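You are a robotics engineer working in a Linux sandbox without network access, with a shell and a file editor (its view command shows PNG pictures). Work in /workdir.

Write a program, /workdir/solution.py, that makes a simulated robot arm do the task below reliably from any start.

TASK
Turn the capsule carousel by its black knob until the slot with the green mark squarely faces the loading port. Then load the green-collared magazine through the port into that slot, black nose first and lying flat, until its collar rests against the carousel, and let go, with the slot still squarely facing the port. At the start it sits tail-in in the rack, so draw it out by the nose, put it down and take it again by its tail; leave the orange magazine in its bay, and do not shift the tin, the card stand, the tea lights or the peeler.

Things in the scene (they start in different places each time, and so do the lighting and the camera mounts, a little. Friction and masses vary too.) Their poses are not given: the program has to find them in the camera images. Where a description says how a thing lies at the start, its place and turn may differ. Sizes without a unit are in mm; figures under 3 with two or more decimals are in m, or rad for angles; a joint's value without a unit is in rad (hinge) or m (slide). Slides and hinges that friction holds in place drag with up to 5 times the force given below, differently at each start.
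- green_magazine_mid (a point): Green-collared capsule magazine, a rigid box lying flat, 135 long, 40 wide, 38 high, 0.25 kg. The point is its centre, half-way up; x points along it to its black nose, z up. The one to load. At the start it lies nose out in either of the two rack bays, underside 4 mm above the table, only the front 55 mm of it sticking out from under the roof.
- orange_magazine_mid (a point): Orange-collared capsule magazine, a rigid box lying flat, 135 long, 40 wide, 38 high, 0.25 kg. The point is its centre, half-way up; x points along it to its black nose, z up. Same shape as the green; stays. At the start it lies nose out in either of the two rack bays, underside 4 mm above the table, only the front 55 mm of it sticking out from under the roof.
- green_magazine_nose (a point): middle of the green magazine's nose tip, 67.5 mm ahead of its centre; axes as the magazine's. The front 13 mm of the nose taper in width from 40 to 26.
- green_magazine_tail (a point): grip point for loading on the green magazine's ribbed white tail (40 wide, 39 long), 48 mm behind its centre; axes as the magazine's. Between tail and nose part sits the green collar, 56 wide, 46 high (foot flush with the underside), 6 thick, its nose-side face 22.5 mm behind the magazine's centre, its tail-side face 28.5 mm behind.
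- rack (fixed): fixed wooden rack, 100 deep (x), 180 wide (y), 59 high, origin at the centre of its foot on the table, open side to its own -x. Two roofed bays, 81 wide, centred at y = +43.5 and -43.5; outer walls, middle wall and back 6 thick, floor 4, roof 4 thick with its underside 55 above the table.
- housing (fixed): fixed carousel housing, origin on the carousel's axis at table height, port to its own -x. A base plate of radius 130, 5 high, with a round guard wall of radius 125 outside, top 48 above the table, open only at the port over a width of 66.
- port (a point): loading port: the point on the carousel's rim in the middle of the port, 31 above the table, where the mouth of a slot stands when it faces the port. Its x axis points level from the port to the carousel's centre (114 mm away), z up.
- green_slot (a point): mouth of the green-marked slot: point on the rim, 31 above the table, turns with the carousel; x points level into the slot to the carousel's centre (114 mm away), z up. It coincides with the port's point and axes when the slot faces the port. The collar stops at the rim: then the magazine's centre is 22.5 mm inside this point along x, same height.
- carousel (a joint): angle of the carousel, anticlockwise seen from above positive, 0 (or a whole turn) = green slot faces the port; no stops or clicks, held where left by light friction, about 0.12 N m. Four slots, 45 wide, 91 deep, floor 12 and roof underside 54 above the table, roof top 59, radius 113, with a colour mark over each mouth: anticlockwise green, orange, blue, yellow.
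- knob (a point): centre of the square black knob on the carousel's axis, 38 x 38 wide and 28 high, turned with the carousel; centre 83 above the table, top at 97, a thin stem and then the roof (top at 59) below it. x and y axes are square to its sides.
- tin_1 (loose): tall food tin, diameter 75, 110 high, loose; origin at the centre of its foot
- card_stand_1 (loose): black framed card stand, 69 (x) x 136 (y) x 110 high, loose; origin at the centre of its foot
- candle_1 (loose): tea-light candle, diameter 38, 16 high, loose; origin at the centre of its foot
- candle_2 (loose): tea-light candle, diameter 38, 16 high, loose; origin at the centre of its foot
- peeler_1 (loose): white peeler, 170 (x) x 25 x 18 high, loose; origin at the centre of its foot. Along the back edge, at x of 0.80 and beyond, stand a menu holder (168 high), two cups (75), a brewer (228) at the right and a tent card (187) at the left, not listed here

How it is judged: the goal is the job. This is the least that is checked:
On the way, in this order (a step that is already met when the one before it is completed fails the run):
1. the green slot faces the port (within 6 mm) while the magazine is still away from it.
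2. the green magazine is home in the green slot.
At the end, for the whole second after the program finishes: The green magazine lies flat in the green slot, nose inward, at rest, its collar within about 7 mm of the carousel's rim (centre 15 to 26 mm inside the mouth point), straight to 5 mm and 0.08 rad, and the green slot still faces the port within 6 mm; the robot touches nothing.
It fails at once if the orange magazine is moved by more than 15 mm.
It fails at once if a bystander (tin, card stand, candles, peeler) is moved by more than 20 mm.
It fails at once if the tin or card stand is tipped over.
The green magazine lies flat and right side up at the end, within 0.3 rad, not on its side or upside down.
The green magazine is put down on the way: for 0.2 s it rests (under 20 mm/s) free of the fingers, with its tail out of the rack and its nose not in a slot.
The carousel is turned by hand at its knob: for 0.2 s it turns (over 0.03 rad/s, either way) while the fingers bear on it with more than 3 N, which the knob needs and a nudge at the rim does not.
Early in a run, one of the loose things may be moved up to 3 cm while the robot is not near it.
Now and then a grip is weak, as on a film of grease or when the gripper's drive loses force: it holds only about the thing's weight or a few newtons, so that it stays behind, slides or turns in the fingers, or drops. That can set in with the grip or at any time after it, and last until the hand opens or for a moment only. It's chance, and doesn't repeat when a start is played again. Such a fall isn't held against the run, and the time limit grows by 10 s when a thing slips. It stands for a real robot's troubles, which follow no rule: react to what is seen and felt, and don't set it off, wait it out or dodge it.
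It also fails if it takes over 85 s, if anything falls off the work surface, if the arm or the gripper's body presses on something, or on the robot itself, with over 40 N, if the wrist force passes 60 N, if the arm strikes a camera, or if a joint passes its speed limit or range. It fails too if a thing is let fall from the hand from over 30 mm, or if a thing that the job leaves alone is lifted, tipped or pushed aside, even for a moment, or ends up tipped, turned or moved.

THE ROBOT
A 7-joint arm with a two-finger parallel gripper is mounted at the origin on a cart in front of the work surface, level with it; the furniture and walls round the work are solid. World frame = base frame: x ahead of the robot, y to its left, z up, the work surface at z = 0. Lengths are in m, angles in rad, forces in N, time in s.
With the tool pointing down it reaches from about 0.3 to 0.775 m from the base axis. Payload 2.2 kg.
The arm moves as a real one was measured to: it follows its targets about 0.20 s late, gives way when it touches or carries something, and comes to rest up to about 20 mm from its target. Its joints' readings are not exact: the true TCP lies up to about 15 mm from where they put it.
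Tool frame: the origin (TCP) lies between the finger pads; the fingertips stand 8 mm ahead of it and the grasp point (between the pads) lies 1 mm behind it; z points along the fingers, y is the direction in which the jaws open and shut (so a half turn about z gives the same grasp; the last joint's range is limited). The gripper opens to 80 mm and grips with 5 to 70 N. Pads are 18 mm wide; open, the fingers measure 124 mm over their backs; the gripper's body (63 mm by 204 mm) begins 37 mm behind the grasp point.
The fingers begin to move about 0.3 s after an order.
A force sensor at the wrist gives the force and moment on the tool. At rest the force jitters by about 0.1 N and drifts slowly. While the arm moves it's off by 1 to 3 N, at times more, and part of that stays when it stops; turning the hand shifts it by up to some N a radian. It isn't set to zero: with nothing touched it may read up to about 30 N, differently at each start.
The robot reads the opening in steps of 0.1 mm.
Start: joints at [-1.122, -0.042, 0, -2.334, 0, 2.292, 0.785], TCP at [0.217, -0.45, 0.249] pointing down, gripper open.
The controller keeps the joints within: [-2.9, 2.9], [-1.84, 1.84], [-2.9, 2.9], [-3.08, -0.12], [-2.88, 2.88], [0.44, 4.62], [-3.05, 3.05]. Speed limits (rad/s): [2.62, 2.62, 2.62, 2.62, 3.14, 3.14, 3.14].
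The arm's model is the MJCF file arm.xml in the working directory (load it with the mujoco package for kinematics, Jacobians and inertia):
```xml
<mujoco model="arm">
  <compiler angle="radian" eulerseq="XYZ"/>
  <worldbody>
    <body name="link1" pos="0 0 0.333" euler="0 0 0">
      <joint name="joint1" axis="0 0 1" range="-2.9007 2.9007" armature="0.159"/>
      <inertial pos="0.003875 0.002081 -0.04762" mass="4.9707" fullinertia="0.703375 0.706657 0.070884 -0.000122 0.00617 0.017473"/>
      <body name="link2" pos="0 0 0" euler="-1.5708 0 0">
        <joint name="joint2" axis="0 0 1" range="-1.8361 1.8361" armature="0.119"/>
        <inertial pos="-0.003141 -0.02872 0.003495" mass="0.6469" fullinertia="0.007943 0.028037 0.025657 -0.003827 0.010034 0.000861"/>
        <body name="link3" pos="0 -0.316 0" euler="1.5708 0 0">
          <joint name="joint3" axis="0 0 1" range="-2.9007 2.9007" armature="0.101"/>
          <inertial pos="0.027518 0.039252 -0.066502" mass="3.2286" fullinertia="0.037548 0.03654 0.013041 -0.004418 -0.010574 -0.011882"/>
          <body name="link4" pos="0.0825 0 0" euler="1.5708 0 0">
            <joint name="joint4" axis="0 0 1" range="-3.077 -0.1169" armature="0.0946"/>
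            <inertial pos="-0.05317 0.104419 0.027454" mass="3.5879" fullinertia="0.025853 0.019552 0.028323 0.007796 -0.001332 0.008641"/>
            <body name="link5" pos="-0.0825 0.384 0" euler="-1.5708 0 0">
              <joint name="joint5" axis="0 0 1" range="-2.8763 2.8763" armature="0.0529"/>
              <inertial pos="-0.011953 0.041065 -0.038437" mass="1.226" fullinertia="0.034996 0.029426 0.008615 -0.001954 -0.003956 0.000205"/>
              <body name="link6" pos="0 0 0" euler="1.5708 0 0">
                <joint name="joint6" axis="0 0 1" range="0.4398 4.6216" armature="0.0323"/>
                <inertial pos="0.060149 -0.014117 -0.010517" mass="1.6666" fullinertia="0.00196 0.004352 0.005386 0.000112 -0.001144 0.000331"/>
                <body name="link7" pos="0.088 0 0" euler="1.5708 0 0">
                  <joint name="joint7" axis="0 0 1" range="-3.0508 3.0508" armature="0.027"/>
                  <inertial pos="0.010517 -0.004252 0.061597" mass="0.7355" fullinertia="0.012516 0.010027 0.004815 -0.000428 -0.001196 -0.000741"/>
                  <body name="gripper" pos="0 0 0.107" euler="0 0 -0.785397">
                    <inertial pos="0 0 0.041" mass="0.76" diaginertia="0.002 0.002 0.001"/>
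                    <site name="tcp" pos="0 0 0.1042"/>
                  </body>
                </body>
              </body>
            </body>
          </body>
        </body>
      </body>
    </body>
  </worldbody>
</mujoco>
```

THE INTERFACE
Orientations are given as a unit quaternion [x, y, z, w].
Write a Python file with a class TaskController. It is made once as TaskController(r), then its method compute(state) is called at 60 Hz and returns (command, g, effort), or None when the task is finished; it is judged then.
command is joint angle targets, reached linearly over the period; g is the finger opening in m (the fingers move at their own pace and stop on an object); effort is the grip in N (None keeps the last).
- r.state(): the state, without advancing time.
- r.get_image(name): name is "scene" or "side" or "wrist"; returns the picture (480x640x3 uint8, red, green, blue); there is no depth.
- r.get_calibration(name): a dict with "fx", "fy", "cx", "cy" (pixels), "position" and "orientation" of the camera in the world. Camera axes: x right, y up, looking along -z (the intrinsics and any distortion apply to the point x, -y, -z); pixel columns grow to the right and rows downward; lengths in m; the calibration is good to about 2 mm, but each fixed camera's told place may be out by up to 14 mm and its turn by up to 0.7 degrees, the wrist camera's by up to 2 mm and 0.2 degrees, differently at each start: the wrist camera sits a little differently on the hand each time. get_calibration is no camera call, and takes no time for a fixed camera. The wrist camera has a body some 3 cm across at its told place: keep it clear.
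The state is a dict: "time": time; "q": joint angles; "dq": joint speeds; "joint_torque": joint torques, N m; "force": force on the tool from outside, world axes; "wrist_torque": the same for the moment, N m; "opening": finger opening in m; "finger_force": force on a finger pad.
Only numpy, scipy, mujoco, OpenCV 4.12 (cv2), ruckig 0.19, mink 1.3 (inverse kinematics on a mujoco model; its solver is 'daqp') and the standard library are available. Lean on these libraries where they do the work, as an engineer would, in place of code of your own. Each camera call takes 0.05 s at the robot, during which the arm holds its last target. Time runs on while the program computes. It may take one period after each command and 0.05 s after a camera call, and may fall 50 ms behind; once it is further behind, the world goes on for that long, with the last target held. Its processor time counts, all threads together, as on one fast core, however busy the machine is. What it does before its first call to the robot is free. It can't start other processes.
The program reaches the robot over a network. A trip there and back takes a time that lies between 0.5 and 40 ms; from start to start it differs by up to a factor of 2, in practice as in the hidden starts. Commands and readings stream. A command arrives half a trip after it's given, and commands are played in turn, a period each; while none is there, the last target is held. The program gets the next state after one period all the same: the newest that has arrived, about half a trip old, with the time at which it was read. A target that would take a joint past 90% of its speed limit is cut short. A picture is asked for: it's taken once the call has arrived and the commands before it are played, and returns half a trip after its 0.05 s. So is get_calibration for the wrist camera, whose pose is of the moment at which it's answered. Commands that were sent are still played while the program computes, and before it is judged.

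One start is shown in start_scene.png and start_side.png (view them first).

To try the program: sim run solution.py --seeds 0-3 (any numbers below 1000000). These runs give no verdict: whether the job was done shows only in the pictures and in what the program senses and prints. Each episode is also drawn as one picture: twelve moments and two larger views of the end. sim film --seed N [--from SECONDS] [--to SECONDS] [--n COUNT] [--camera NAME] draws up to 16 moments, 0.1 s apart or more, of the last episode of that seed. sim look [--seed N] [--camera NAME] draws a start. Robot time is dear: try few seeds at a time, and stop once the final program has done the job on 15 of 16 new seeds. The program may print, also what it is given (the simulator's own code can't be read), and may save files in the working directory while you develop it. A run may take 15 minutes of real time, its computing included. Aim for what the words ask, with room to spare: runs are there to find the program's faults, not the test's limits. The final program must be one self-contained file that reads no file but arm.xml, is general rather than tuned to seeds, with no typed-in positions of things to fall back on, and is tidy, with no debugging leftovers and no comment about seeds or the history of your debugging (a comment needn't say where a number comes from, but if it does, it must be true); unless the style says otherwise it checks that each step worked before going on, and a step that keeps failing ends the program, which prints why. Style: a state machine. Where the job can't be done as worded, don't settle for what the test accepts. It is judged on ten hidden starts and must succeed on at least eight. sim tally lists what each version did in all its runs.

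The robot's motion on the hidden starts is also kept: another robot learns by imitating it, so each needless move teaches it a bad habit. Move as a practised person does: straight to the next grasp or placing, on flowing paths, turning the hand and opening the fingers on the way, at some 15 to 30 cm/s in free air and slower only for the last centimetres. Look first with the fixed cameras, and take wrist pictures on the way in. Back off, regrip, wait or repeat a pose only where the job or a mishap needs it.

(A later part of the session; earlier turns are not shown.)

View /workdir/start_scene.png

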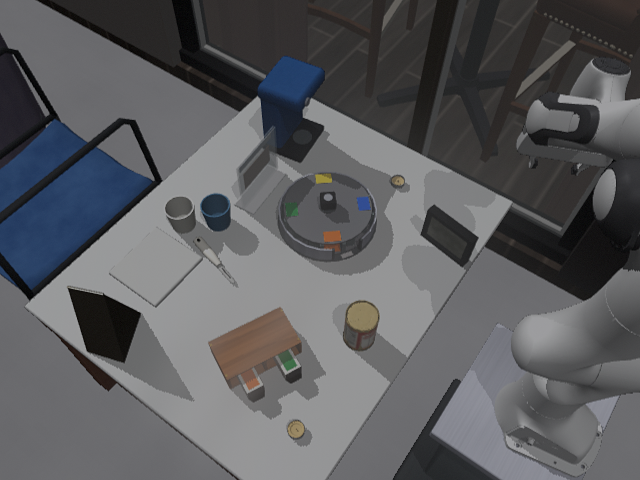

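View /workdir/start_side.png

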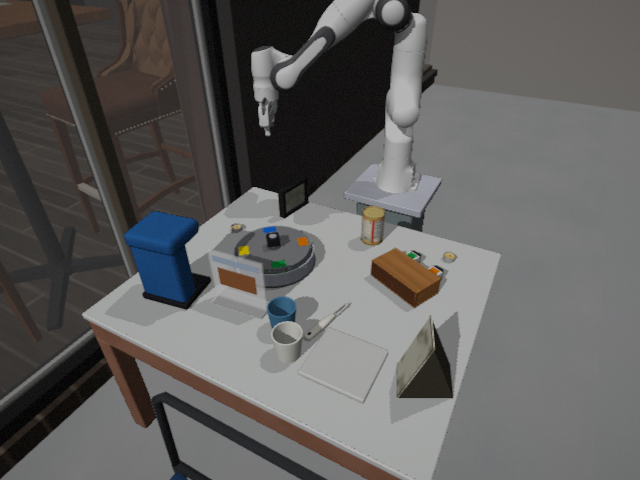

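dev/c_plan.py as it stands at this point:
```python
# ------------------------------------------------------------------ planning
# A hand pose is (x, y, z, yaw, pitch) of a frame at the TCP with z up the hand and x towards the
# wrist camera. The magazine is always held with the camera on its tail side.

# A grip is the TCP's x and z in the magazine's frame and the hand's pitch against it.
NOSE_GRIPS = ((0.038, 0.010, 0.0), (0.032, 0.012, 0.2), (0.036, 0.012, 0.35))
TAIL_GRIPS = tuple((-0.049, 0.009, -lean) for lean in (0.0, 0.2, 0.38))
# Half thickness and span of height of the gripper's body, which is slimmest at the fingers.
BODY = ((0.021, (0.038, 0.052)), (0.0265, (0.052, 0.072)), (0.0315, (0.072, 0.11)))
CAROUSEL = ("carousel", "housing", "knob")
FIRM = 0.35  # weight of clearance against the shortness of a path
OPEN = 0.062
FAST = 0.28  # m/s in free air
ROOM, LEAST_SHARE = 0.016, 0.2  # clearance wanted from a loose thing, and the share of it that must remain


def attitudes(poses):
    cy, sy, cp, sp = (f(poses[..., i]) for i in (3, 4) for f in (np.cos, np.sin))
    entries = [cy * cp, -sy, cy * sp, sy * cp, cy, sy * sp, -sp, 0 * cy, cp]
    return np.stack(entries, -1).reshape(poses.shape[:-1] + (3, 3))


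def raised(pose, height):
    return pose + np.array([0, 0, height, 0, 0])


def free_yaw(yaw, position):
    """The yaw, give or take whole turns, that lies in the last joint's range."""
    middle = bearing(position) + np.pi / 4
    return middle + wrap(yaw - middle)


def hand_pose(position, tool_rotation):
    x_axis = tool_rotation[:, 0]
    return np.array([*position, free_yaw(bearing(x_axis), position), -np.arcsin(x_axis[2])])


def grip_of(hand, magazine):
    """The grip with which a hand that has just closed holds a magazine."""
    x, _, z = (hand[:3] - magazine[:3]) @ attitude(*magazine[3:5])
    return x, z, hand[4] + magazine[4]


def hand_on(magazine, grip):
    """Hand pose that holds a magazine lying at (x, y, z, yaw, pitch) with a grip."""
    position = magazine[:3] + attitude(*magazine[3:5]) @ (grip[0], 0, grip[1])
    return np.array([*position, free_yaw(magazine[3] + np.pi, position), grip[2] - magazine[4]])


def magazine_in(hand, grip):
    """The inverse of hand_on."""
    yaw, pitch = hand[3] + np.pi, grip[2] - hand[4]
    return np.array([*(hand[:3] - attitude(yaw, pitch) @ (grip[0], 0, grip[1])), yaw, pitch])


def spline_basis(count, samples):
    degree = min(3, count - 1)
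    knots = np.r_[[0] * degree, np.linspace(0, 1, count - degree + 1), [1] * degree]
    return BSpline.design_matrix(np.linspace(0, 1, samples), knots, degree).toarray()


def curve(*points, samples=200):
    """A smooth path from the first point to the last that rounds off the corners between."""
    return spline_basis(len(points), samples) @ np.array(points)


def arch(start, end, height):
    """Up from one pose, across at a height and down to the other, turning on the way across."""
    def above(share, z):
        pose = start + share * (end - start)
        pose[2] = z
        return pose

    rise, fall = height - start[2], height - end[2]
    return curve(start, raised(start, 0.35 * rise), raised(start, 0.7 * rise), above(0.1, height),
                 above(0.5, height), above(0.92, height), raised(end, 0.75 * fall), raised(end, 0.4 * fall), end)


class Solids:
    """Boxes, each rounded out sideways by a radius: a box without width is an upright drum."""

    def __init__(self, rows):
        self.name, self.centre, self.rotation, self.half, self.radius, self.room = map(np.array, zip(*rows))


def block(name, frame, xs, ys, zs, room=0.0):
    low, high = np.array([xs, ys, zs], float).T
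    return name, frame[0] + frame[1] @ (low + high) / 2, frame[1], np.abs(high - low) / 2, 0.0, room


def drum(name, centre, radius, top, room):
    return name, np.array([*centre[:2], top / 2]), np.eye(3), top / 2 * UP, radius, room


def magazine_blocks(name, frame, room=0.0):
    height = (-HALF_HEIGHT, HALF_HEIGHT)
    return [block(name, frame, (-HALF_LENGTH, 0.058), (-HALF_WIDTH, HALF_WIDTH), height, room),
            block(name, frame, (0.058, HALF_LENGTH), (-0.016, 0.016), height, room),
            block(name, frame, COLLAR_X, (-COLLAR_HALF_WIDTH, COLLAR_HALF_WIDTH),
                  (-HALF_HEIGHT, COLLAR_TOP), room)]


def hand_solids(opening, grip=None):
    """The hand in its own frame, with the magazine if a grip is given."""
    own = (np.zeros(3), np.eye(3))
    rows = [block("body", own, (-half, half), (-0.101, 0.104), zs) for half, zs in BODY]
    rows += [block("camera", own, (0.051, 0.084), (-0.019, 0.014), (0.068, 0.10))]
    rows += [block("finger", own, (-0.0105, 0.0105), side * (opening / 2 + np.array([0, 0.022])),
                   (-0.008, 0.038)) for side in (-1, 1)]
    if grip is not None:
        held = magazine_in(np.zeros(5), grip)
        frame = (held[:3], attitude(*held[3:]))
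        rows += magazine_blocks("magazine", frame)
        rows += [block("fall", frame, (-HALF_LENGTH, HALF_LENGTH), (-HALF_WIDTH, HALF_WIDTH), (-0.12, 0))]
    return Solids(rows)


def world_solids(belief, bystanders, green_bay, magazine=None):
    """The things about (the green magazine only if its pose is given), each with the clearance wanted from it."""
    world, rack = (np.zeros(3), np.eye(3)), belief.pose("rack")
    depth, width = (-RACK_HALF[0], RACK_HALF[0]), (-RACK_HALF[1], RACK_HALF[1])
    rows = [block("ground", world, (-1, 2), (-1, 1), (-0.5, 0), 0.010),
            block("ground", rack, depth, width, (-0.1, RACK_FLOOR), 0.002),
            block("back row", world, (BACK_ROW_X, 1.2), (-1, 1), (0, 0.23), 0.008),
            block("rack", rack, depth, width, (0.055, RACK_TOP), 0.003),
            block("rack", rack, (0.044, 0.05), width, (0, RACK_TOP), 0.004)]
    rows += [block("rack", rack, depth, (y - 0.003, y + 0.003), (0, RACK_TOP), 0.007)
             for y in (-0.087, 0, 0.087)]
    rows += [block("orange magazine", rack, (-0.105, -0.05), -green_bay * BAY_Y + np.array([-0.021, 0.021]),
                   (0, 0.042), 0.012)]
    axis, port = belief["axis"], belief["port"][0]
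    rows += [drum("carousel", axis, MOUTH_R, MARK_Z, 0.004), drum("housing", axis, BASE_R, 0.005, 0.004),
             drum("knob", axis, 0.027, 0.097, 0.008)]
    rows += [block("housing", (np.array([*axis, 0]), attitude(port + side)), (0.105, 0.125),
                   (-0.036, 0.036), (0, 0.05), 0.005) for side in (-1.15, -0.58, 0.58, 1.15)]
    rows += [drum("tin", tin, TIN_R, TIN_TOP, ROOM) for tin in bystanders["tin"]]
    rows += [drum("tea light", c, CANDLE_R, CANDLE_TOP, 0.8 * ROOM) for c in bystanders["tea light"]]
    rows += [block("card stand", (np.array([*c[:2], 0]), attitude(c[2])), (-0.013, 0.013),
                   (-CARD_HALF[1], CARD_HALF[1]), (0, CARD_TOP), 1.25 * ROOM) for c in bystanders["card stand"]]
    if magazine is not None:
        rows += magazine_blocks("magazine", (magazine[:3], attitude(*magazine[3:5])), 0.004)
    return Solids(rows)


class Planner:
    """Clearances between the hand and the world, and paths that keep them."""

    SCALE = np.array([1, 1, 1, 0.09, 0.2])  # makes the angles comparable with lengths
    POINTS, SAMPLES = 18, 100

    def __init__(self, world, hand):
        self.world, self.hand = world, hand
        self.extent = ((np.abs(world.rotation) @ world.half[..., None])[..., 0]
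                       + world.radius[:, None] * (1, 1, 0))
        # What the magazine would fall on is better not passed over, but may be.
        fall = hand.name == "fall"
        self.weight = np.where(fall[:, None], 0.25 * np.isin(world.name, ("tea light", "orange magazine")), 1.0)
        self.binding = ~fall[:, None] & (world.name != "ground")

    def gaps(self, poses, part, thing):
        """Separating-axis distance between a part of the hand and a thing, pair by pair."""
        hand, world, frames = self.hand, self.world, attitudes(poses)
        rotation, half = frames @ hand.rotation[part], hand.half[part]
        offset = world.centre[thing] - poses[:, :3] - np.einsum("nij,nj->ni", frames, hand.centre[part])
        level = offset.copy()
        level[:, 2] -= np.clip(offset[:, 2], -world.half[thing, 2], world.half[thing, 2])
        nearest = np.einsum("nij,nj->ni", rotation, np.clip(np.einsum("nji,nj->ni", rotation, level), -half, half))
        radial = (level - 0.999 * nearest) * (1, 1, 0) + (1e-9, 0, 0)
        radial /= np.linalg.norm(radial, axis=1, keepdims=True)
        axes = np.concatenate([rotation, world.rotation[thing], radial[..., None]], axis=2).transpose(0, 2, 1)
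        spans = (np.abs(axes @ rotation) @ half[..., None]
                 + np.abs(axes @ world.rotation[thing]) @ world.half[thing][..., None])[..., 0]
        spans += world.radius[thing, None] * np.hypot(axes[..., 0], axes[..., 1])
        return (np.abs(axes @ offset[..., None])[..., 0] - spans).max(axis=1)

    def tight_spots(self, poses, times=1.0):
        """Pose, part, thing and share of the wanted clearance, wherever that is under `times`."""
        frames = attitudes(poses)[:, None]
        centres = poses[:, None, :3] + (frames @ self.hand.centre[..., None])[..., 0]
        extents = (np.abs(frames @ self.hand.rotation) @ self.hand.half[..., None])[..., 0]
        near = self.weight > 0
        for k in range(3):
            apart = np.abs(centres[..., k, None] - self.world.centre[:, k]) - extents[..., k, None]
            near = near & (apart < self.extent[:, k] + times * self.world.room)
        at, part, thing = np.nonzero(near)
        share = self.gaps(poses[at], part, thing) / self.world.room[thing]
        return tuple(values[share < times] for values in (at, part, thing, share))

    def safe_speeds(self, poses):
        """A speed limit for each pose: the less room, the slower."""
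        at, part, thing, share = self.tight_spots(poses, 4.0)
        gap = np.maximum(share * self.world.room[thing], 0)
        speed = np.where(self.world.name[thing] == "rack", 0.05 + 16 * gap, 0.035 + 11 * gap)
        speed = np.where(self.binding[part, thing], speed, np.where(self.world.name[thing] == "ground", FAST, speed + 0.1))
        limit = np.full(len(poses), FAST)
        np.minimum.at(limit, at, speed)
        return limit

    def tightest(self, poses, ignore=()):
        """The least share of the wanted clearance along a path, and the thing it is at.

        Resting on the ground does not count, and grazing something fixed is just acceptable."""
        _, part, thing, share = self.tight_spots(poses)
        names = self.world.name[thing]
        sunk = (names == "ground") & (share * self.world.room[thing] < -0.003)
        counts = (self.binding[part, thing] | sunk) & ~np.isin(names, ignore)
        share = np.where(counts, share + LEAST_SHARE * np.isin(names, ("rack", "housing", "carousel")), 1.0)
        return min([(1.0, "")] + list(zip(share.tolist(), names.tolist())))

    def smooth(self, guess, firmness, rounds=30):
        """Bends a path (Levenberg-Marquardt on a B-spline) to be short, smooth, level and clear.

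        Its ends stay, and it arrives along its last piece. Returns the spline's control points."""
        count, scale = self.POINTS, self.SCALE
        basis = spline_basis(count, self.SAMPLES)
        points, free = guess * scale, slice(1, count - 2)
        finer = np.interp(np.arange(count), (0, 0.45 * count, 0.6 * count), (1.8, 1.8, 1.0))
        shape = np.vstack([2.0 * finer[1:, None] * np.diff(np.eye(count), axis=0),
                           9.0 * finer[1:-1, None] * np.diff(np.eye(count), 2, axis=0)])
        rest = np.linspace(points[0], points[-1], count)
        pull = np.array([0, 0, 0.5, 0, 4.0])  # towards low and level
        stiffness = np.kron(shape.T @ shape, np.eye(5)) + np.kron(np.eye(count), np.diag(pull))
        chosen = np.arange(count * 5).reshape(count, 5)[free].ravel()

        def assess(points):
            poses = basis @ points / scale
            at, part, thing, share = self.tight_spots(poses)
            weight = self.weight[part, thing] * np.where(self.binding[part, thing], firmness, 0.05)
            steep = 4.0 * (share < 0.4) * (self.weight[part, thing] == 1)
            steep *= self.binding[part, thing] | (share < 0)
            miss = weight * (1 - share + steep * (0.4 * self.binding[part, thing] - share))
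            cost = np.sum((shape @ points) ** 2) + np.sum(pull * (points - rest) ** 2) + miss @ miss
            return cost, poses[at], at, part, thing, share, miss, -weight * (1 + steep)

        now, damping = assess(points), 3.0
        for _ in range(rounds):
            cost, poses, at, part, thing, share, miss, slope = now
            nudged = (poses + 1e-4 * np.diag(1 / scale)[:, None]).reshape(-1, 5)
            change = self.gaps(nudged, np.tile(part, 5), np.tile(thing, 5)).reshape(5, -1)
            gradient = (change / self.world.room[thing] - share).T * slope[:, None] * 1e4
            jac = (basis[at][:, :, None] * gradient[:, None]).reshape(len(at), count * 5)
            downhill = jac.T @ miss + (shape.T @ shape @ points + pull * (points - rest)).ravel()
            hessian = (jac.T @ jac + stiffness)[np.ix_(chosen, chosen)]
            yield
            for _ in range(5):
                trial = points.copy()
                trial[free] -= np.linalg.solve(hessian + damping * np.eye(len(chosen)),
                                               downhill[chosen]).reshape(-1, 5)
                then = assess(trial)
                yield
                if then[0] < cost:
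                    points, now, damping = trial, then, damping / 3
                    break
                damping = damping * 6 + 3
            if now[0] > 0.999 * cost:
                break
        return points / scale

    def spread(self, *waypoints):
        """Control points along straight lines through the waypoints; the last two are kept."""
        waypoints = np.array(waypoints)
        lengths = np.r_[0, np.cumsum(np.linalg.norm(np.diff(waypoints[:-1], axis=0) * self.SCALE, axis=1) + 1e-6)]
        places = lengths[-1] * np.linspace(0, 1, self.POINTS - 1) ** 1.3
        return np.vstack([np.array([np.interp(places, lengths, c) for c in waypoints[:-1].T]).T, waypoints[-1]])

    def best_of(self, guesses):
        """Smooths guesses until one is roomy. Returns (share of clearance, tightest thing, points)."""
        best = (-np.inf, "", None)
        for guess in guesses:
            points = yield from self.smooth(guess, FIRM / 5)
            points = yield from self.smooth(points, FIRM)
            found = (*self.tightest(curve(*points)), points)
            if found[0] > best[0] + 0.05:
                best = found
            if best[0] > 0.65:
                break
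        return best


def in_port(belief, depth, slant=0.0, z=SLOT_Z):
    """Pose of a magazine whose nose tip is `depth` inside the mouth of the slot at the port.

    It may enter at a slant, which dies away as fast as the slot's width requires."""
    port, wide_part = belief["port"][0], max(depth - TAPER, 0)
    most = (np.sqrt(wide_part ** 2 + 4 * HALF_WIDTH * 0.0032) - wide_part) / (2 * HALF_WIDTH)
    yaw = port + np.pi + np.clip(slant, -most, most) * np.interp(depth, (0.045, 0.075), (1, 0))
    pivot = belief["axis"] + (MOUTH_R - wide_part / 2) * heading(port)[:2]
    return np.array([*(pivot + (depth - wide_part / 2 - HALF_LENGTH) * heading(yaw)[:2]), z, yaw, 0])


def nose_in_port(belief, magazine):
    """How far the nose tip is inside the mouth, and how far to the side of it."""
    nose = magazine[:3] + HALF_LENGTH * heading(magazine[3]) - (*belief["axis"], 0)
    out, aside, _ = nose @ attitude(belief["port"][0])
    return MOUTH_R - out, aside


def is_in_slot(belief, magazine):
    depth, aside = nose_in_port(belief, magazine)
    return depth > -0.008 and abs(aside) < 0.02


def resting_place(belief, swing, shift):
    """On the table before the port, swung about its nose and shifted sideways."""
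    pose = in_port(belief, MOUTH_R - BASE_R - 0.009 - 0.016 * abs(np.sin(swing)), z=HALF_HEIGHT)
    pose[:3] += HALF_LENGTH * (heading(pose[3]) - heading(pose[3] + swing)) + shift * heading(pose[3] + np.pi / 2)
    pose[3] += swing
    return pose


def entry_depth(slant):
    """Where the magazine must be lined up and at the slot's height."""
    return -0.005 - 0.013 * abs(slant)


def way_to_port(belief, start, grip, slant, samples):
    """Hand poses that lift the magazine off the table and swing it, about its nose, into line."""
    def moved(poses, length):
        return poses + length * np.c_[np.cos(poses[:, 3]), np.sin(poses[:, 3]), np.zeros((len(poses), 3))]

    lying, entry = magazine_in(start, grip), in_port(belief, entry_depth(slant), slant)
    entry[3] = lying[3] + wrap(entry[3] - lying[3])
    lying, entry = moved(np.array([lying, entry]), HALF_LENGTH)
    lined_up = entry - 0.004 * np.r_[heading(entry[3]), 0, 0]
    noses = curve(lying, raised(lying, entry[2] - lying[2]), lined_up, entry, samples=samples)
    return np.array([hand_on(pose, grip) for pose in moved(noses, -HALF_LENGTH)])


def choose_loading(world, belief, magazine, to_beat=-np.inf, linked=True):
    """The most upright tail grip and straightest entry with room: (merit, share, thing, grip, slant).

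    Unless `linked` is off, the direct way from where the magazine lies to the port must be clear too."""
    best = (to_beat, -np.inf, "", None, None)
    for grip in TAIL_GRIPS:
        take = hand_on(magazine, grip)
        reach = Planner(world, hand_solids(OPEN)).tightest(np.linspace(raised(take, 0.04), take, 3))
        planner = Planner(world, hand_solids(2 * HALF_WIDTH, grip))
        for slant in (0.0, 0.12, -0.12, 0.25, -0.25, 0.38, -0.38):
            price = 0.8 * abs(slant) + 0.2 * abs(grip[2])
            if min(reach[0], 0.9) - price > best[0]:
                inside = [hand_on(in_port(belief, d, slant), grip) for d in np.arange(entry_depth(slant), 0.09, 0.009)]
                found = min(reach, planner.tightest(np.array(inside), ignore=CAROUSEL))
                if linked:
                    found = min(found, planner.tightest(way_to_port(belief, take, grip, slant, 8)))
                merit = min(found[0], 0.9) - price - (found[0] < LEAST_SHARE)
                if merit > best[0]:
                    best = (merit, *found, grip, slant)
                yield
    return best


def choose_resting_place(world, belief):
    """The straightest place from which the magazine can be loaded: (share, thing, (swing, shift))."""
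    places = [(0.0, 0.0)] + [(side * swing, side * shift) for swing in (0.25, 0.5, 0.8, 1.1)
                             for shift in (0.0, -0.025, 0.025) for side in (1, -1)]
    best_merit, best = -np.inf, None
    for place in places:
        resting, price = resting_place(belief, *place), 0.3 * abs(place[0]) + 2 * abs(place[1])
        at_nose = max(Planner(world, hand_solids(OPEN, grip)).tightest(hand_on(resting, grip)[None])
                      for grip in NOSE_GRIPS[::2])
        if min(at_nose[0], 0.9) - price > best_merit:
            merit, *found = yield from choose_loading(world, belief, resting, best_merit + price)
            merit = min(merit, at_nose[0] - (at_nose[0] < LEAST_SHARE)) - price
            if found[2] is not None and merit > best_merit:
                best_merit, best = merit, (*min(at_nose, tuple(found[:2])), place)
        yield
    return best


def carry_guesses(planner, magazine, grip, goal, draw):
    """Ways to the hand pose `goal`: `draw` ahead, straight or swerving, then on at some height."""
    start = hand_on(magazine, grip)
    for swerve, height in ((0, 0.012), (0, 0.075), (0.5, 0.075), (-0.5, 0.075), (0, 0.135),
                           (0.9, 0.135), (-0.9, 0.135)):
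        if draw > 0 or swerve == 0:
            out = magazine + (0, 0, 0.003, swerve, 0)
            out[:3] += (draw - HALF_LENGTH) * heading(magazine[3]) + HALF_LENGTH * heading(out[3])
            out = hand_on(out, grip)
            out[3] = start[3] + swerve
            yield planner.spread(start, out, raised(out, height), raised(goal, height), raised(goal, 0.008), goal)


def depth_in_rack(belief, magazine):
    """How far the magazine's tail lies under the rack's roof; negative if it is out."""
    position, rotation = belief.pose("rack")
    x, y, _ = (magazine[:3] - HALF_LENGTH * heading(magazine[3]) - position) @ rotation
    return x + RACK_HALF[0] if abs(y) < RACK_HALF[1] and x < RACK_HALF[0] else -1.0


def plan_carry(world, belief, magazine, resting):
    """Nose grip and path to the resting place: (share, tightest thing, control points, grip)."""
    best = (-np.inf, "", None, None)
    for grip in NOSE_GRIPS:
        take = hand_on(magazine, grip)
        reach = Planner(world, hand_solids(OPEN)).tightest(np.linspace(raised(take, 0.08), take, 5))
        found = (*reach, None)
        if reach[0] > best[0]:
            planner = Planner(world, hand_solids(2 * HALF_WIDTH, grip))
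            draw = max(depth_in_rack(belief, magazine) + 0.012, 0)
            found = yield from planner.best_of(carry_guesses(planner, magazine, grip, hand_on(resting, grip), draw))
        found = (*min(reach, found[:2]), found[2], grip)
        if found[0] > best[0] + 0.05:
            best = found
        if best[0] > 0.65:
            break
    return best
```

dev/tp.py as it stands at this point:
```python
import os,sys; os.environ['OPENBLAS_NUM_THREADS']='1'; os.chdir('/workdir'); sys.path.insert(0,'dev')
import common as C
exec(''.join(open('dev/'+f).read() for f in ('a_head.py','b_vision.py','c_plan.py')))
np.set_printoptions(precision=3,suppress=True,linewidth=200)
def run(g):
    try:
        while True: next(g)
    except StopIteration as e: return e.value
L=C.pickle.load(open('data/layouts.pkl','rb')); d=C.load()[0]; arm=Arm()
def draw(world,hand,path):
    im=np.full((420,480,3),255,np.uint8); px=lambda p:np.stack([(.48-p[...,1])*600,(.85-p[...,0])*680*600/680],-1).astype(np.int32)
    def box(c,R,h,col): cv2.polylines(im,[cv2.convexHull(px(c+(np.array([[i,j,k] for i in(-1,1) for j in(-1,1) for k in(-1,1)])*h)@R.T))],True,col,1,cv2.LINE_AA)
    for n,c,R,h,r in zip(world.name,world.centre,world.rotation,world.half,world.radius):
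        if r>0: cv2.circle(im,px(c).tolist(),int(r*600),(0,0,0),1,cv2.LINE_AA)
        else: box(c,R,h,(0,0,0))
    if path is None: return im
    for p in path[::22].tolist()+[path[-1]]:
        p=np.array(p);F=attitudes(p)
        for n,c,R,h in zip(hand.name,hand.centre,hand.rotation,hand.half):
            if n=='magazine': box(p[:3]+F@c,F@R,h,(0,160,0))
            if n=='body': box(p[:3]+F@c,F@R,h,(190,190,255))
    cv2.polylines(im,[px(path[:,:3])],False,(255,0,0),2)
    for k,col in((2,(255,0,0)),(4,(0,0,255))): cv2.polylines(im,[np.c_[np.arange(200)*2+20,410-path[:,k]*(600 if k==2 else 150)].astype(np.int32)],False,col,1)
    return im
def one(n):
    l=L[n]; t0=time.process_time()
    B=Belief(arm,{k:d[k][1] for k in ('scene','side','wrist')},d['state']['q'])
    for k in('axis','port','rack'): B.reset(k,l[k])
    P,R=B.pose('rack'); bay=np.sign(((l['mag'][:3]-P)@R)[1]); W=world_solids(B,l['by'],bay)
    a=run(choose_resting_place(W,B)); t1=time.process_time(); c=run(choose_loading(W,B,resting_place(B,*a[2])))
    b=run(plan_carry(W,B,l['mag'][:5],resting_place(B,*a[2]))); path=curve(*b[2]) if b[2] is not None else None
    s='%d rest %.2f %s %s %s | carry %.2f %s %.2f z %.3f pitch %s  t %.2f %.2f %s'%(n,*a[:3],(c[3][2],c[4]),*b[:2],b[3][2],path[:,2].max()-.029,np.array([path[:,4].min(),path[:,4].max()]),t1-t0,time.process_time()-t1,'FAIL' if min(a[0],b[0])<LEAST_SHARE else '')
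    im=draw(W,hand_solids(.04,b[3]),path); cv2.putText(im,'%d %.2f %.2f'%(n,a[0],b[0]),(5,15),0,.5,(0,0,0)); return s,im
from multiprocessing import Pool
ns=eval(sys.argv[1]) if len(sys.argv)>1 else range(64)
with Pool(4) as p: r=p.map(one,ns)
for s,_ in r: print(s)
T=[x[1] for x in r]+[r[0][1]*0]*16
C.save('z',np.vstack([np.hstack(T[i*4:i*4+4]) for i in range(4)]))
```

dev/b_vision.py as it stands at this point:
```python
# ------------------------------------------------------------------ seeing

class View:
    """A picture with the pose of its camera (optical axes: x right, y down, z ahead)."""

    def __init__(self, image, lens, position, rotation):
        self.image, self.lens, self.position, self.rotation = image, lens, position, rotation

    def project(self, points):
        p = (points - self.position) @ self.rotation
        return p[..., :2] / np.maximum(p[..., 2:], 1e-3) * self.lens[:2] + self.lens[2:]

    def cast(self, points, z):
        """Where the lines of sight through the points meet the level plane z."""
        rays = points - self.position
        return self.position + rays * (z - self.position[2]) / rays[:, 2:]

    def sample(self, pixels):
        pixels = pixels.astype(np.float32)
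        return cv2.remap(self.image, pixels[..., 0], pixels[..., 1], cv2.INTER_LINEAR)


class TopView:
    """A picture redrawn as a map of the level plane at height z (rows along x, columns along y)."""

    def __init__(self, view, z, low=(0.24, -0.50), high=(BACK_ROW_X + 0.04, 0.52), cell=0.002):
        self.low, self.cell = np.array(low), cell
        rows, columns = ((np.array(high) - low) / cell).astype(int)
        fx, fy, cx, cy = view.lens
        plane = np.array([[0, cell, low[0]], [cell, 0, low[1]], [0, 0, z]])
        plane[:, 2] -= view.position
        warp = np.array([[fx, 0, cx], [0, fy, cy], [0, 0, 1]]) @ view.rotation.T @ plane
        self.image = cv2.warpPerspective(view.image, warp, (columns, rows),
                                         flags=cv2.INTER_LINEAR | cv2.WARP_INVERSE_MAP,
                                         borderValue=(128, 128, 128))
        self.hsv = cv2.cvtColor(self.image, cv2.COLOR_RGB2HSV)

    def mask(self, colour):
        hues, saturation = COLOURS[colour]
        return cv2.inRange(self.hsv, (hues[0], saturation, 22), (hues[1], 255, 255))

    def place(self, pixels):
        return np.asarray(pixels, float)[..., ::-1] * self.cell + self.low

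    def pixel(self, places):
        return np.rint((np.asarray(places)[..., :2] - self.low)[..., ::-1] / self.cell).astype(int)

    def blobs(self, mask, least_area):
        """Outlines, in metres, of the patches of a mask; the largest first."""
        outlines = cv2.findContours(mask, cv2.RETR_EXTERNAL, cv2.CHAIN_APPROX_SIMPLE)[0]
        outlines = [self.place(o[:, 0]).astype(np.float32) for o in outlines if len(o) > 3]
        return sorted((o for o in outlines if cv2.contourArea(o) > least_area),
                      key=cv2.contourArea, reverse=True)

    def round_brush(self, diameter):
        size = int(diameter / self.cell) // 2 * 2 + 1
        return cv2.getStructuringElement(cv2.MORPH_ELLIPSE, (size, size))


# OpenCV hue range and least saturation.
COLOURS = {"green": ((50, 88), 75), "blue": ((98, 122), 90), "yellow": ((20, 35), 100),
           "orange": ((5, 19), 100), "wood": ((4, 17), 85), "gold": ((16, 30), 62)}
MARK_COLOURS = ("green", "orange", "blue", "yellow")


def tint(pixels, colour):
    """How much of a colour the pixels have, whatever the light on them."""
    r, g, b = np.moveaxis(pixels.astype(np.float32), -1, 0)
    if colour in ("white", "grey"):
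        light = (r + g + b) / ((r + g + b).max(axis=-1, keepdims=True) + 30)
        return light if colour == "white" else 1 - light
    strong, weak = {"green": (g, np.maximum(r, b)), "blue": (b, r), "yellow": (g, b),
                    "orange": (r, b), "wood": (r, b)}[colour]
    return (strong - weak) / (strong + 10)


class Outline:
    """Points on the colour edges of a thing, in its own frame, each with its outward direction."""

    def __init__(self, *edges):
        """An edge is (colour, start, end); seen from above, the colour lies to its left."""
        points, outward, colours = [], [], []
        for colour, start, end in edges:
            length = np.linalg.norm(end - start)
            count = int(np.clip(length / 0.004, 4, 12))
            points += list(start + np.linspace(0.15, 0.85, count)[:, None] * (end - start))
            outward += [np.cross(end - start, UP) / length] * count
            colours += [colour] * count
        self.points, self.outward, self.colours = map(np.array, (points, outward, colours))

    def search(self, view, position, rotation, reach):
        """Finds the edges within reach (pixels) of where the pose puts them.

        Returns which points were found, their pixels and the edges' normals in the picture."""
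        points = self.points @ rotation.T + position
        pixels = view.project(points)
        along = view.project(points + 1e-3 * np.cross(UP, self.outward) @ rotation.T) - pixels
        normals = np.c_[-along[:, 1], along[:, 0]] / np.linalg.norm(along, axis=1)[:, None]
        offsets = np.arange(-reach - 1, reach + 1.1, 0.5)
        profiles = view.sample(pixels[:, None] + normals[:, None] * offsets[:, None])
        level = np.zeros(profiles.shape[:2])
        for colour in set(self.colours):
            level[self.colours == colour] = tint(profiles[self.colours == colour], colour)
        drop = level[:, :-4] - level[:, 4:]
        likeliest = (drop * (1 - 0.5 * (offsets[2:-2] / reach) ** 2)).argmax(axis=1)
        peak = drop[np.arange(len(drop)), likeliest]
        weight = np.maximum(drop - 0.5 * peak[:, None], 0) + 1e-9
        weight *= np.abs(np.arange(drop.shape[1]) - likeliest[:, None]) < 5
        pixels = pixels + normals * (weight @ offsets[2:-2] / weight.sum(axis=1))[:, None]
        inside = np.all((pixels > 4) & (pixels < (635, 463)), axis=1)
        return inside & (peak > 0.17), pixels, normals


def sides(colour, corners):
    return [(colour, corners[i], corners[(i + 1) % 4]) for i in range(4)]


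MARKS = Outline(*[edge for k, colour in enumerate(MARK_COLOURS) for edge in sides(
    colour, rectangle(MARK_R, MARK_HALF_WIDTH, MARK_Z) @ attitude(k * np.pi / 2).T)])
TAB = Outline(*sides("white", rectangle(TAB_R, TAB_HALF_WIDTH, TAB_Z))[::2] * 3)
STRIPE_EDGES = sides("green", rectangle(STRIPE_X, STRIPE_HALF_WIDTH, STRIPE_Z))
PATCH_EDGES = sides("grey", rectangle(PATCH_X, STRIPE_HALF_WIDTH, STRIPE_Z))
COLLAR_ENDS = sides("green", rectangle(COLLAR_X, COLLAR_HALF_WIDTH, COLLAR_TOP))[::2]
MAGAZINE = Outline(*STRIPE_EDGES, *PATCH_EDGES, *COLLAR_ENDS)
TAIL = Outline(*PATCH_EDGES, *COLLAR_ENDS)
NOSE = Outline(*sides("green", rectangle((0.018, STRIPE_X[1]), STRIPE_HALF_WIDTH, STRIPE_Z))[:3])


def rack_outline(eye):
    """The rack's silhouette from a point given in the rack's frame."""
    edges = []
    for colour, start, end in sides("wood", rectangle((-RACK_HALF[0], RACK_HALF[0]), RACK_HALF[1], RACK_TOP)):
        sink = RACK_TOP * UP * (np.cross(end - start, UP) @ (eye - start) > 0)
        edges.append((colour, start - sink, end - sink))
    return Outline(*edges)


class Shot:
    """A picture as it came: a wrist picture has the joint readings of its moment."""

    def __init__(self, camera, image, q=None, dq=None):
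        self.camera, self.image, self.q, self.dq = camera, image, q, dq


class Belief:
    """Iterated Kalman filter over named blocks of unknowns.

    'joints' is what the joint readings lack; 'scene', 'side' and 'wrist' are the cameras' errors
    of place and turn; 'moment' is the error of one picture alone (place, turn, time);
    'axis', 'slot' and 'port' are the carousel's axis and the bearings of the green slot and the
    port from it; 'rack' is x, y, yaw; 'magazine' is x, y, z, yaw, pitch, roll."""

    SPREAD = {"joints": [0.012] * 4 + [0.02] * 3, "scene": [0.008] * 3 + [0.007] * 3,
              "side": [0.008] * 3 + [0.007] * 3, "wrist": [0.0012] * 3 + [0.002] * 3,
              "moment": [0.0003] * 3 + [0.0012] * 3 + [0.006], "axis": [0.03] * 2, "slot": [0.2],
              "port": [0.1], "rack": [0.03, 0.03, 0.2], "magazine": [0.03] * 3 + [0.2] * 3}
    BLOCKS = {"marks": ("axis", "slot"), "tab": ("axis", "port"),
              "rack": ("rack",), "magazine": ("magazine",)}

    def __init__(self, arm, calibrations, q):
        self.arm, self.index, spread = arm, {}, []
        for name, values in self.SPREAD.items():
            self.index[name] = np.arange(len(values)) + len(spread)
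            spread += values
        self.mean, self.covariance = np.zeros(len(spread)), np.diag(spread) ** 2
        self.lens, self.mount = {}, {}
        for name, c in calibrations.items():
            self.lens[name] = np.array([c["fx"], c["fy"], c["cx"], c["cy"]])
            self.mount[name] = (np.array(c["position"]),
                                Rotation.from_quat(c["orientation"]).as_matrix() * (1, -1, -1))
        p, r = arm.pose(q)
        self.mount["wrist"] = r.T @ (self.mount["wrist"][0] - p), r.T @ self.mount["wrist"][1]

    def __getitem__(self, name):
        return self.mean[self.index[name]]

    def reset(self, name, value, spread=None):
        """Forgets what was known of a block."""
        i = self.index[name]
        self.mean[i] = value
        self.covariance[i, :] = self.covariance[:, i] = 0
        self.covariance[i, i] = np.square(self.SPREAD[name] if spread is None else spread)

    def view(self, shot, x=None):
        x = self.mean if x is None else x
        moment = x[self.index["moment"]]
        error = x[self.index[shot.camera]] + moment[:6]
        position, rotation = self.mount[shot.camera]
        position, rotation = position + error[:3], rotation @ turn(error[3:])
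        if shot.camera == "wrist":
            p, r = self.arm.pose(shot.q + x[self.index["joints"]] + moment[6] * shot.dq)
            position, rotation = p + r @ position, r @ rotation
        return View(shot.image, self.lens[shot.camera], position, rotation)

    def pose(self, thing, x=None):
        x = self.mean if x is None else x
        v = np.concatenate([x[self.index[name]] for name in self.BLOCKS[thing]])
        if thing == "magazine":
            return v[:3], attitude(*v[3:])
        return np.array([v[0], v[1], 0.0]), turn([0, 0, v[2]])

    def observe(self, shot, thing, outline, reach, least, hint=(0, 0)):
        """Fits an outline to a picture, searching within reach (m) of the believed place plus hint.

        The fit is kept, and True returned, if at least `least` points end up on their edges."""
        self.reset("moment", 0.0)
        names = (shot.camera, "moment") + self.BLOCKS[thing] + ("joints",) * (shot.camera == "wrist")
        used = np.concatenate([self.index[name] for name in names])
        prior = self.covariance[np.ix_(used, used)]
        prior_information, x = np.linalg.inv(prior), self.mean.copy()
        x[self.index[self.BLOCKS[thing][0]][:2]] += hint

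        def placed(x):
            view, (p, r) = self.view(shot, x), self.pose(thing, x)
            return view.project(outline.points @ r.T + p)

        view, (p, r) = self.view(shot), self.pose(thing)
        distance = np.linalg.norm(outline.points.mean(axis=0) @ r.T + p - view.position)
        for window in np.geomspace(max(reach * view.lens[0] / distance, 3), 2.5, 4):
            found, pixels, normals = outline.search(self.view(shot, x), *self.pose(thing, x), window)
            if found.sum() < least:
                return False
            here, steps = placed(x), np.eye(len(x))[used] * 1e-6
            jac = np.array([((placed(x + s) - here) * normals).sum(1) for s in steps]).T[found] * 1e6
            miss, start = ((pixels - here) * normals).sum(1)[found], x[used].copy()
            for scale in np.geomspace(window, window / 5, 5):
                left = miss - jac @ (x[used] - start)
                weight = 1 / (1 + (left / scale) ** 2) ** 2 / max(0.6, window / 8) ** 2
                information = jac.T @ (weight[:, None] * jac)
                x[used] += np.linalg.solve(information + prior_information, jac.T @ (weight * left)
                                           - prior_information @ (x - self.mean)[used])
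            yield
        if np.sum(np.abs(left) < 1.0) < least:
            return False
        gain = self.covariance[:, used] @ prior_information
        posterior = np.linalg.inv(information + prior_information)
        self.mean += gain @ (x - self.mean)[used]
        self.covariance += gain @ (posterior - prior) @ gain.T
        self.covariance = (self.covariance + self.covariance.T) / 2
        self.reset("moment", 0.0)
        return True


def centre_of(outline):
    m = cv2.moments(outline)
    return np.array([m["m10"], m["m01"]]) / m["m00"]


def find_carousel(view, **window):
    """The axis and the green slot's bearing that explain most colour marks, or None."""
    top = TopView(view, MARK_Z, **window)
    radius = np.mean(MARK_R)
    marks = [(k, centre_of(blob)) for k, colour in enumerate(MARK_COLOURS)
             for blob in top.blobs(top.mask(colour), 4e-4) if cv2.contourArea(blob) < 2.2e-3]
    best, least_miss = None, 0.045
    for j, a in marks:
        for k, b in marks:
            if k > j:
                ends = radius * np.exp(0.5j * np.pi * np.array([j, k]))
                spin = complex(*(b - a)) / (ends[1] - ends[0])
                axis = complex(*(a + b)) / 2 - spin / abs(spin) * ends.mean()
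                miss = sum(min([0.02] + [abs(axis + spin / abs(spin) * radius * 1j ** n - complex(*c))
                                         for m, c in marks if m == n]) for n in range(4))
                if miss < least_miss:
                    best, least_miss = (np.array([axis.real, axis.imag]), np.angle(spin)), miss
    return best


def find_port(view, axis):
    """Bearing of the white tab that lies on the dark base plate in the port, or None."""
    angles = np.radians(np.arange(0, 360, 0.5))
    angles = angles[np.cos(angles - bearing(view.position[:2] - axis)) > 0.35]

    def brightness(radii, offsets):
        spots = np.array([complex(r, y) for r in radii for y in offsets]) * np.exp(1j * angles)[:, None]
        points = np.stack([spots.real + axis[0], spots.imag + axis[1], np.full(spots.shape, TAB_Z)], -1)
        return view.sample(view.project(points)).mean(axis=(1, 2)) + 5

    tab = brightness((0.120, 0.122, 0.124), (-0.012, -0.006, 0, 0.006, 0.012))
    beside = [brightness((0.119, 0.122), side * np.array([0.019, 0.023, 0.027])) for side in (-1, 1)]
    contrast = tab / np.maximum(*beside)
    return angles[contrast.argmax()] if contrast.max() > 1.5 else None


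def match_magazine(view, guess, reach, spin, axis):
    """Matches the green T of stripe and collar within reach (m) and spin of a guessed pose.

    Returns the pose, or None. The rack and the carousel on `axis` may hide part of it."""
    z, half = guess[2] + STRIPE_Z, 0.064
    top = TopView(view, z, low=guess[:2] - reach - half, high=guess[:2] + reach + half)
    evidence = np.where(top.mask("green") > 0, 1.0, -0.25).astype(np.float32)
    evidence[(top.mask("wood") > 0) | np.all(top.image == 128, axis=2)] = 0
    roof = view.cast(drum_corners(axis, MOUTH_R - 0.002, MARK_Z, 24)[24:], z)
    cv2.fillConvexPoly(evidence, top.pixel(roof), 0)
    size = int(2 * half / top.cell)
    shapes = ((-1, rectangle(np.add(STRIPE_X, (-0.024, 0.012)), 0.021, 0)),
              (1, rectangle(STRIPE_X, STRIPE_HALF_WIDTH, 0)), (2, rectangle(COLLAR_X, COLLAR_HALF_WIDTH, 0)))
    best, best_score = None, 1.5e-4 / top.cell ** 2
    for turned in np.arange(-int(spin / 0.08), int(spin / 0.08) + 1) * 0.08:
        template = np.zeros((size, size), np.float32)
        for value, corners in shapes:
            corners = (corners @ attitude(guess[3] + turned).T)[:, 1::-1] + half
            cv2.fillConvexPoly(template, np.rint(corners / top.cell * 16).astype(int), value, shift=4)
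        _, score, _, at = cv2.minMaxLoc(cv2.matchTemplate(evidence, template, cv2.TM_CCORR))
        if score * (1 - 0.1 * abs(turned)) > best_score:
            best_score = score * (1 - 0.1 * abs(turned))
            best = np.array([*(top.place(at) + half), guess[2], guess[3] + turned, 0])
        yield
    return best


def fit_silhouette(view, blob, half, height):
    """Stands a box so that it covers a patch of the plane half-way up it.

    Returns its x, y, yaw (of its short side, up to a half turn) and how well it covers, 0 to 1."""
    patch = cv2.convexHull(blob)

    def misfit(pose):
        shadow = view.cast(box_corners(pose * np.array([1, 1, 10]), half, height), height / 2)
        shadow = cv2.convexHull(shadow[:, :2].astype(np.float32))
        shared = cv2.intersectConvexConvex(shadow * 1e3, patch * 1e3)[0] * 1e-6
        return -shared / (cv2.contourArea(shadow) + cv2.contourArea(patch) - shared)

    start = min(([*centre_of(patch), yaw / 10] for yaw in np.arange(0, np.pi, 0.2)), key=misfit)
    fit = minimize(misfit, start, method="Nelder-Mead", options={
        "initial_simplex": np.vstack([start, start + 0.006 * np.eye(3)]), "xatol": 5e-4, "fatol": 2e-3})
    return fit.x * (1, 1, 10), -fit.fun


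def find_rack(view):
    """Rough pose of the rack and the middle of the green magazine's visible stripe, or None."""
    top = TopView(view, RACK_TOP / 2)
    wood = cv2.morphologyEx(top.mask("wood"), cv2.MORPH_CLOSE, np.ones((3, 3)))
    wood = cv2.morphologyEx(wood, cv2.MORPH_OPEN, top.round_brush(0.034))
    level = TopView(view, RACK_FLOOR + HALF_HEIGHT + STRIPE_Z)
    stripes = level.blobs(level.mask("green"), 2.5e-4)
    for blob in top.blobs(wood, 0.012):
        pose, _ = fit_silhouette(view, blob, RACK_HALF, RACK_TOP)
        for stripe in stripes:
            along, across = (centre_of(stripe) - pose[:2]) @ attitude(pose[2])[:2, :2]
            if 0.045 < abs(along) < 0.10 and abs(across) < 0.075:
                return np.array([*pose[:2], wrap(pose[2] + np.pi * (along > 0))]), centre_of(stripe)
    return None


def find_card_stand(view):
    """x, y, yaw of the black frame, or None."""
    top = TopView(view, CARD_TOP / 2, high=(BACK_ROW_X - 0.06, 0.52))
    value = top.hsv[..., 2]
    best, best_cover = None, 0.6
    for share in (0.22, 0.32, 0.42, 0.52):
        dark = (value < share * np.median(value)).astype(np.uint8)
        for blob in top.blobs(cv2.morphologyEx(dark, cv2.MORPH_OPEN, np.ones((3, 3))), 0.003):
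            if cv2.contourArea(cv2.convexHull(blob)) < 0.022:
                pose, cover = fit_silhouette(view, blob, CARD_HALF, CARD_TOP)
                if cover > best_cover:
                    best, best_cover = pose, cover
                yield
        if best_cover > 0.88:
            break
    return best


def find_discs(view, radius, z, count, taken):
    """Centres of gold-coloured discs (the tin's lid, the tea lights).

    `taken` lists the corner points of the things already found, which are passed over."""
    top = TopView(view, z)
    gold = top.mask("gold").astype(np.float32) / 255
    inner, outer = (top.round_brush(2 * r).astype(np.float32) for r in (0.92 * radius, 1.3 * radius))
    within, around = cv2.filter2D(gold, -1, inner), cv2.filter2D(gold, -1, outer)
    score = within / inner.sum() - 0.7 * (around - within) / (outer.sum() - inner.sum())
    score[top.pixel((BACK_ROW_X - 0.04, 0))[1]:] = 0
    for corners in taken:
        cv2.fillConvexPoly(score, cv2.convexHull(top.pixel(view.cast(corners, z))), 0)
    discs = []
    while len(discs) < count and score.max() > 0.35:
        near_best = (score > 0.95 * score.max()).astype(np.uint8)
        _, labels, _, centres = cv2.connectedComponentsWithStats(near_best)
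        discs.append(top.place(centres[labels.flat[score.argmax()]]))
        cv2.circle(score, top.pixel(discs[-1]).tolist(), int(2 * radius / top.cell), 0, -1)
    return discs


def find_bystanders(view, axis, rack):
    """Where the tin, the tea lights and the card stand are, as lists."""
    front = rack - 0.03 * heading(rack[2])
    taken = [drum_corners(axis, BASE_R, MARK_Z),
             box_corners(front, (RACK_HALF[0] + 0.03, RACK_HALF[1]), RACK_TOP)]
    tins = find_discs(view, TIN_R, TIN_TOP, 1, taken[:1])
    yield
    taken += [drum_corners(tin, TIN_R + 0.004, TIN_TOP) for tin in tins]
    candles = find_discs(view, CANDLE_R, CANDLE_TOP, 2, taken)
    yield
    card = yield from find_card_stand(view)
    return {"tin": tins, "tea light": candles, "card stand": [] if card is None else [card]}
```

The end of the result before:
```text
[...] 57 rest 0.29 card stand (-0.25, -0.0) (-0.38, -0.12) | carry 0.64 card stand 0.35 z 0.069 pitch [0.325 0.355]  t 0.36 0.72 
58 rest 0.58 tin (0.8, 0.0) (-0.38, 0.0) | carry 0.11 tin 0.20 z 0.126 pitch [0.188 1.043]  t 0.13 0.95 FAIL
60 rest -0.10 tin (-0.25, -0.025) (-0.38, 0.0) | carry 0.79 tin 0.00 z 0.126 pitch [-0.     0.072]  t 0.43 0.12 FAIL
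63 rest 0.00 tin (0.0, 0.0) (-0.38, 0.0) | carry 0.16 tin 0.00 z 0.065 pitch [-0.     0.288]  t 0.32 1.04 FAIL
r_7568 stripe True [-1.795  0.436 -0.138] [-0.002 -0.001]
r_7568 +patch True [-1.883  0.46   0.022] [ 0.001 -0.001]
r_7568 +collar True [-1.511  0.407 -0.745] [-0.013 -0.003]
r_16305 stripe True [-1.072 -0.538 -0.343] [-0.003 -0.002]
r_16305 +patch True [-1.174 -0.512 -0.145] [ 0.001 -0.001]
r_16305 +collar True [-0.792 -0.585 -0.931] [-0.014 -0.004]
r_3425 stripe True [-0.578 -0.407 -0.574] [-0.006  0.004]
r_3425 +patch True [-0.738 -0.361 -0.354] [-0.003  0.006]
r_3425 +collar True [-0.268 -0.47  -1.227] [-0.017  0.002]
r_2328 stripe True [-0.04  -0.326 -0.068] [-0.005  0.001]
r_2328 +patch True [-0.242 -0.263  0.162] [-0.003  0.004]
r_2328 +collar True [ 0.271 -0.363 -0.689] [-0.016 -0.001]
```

```bash
cd /workdir/dev; python - <<'E'
s=open('c_plan.py').read()
s=s.replace("def way_to_port(belief, start, grip, slant, samples):","def way_to_port(belief, start, grip, slant, rise, samples):")
s=s.replace('''about its nose, into line."""''','''about its nose, into line.

    With a `rise` it swings that much higher and comes down into the port."""''')
s=s.replace('''    noses = curve(lying, raised(lying, entry[2] - lying[2]), lined_up, entry, samples=samples)
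''','''    lifted = raised(lying, entry[2] - lying[2])
    over = [raised(lifted, rise), raised(lifted, rise), raised(entry, rise), raised(entry, rise), raised(entry, 0.01)]
    noses = curve(lying, lifted, *(over if rise else [lined_up]), entry, samples=samples)
''')
s=s.replace('''def choose_loading(world, belief, magazine, to_beat=-np.inf, linked=True):
    """The most upright tail grip and straightest entry with room: (merit, share, thing, grip, slant).

    Unless `linked` is off, the direct way from where the magazine lies to the port must be clear too."""
    best = (to_beat, -np.inf, "", None, None)''','''def choose_loading(world, belief, magazine, to_beat=-np.inf):
    """The most upright tail grip and the plainest way into the slot that leave room.

    Returns (merit, share of clearance, tightest thing, grip, slant, rise)."""
    best = (to_beat, -np.inf, "", None, None, None)''')
a=s.index("            if min(reach[0], 0.9) - price > best[0]:"); b=s.index("def choose_resting_place")
s=s[:a]+'''            if merit_of(reach[0], price) <= best[0]:
                continue
            inside = [hand_on(in_port(belief, d, slant), grip) for d in np.arange(entry_depth(slant), 0.09, 0.009)]
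            ends = min(reach, planner.tightest(np.array(inside), ignore=CAROUSEL))
            for rise in (0.0, 0.06):
                if merit_of(ends[0], price + 4 * rise) > best[0]:
                    found = min(ends, planner.tightest(way_to_port(belief, take, grip, slant, rise, 20)))
                    if merit_of(found[0], price + 4 * rise) > best[0]:
                        best = (merit_of(found[0], price + 4 * rise), *found, grip, slant, rise)
            yield
    return best


'''+s[b:]
s=s.replace("def choose_loading",'''def merit_of(share, price):
    """Room counts up to a comfortable amount, less a price for awkwardness; too little is far worse."""
    return min(share, 0.9) - price - (share < LEAST_SHARE)


def choose_loading''')
s=s.replace("        if min(at_nose[0], 0.9) - price > best_merit:","        if merit_of(at_nose[0], price) > best_merit:").replace("merit = min(merit, at_nose[0] - (at_nose[0] < LEAST_SHARE)) - price","merit = min(merit - price, merit_of(at_nose[0], price))")
open('c_plan.py','w').write(s)
s=open('b_vision.py').read()
s=s.replace('''COLLAR_ENDS = sides("green", rectangle(COLLAR_X, COLLAR_HALF_WIDTH, COLLAR_TOP))[::2]\n''','').replace(", *COLLAR_ENDS","")
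open('b_vision.py','w').write(s)
s=open('tp.py').read()
s=s.replace("(c[3][2],c[4])","(c[3][2],c[4],c[5])")
open('tp.py','w').write(s)
E
python tp.py | awk '$3<0.6 || /FAIL/ || /carry (-|0\.[0-5])/ || !/ \(-0.[0-9]*, 0.0, 0.0\) \|/' | cut -c1-140
```

```text
2 rest -0.81 tin (1.1, -0.025) (-0.2, 0.0, 0.06) | carry -0.27 tin 0.35 z 0.082 pitch [0.35  0.436]  t 0.18 0.81 FAIL
3 rest -1.50 card stand (0.0, 0.0) (-0.0, 0.0, 0.0) | carry -1.26 card stand 0.00 z 0.257 pitch [-0.267  0.013]  t 0.20 0.84 FAIL
11 rest 0.37 tin (1.1, 0.025) (-0.38, 0.12, 0.0) | carry 0.64 rack 0.20 z 0.097 pitch [0.2  0.81]  t 0.06 0.97 
12 rest 0.90 tin (-0.25, -0.0) (-0.0, -0.25, 0.0) | carry 0.96 orange magazine 0.00 z 0.018 pitch [-0.001  0.005]  t 0.06 0.03 
14 rest 1.00  (0.0, 0.0) (-0.0, 0.0, 0.0) | carry -0.86 tin 0.35 z 0.148 pitch [0.32  0.636]  t 0.02 0.91 FAIL
15 rest 1.00  (0.5, 0.025) (-0.0, 0.12, 0.0) | carry 0.62 rack 0.00 z 0.101 pitch [0.  0.4]  t 0.05 0.25 
16 rest 1.00  (0.0, 0.0) (-0.0, 0.0, 0.0) | carry 0.14 rack 0.20 z 0.082 pitch [0.146 0.313]  t 0.02 0.60 FAIL
19 rest 0.50 rack (0.0, 0.0) (-0.2, 0.0, 0.0) | carry 0.86 tin 0.00 z 0.065 pitch [-0.01   0.006]  t 0.04 0.06 
21 rest 1.00  (-0.5, 0.025) (-0.2, 0.0, 0.06) | carry 0.98 tin 0.00 z 0.026 pitch [-0.     0.028]  t 0.09 0.05 
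29 rest 0.87 tin (-0.25, -0.025) (-0.38, -0.12, 0.0) | carry 0.81 tin 0.00 z 0.071 pitch [-0.    0.37]  t 0.09 0.05 
32 rest -0.37 tin (-0.25, 0.025) (-0.38, -0.38, 0.0) | carry 0.63 tin 0.00 z 0.018 pitch [-0.007  0.004]  t 0.16 0.54 FAIL
35 rest -1.88 tin (0.0, 0.0) (-0.0, 0.0, 0.0) | carry -1.81 tin 0.00 z 0.308 pitch [-0.222  0.016]  t 0.17 0.61 FAIL
40 rest 0.99 tin (-0.8, -0.0) (-0.38, 0.0, 0.06) | carry 0.83 tin 0.00 z 0.101 pitch [-0.041  0.026]  t 0.11 0.13 
42 rest 0.80 card stand (-0.25, -0.0) (-0.38, -0.12, 0.0) | carry 0.74 rack 0.20 z 0.077 pitch [0.177 0.306]  t 0.09 0.45 
44 rest 0.03 card stand (0.0, 0.0) (-0.0, 0.0, 0.0) | carry 0.03 card stand 0.00 z 0.064 pitch [-0.     0.016]  t 0.19 0.72 FAIL
45 rest 0.88 tin (0.8, -0.025) (-0.38, 0.0, 0.06) | carry 0.76 tin 0.00 z 0.133 pitch [-0.072  0.011]  t 0.11 0.09 
46 rest 0.93 card stand (-0.25, -0.0) (-0.0, -0.12, 0.0) | carry 0.91 tin 0.00 z 0.064 pitch [-0.001  0.018]  t 0.03 0.08 
47 rest 0.50 rack (0.25, 0.025) (-0.2, 0.0, 0.0) | carry 0.90 tin 0.00 z 0.065 pitch [-0.019  0.   ]  t 0.06 0.06 
48 rest 1.00  (0.8, 0.0) (-0.38, 0.0, 0.06) | carry 0.74 tin 0.00 z 0.071 pitch [-0.004  0.139]  t 0.12 0.08 
53 rest -1.16 tin (0.8, -0.025) (-0.2, 0.0, 0.06) | carry -0.75 tin 0.00 z 0.118 pitch [-0.056  0.006]  t 0.16 0.81 FAIL
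57 rest 0.29 card stand (-0.25, -0.0) (-0.38, -0.12, 0.0) | carry 0.64 card stand 0.35 z 0.069 pitch [0.325 0.355]  t 0.21 0.69 
58 rest 0.93 tin (0.8, 0.0) (-0.38, 0.0, 0.06) | carry 0.11 tin 0.20 z 0.126 pitch [0.188 1.043]  t 0.06 0.89 FAIL
60 rest 0.54 tin (0.5, -0.025) (-0.38, 0.0, 0.06) | carry 0.73 tin 0.00 z 0.076 pitch [-0.001  0.065]  t 0.11 0.10 
63 rest 0.47 tin (-1.1, 0.025) (-0.2, 0.0, 0.06) | carry 0.47 tin 0.00 z 0.083 pitch [-0.     0.131]  t 0.10 1.01
```

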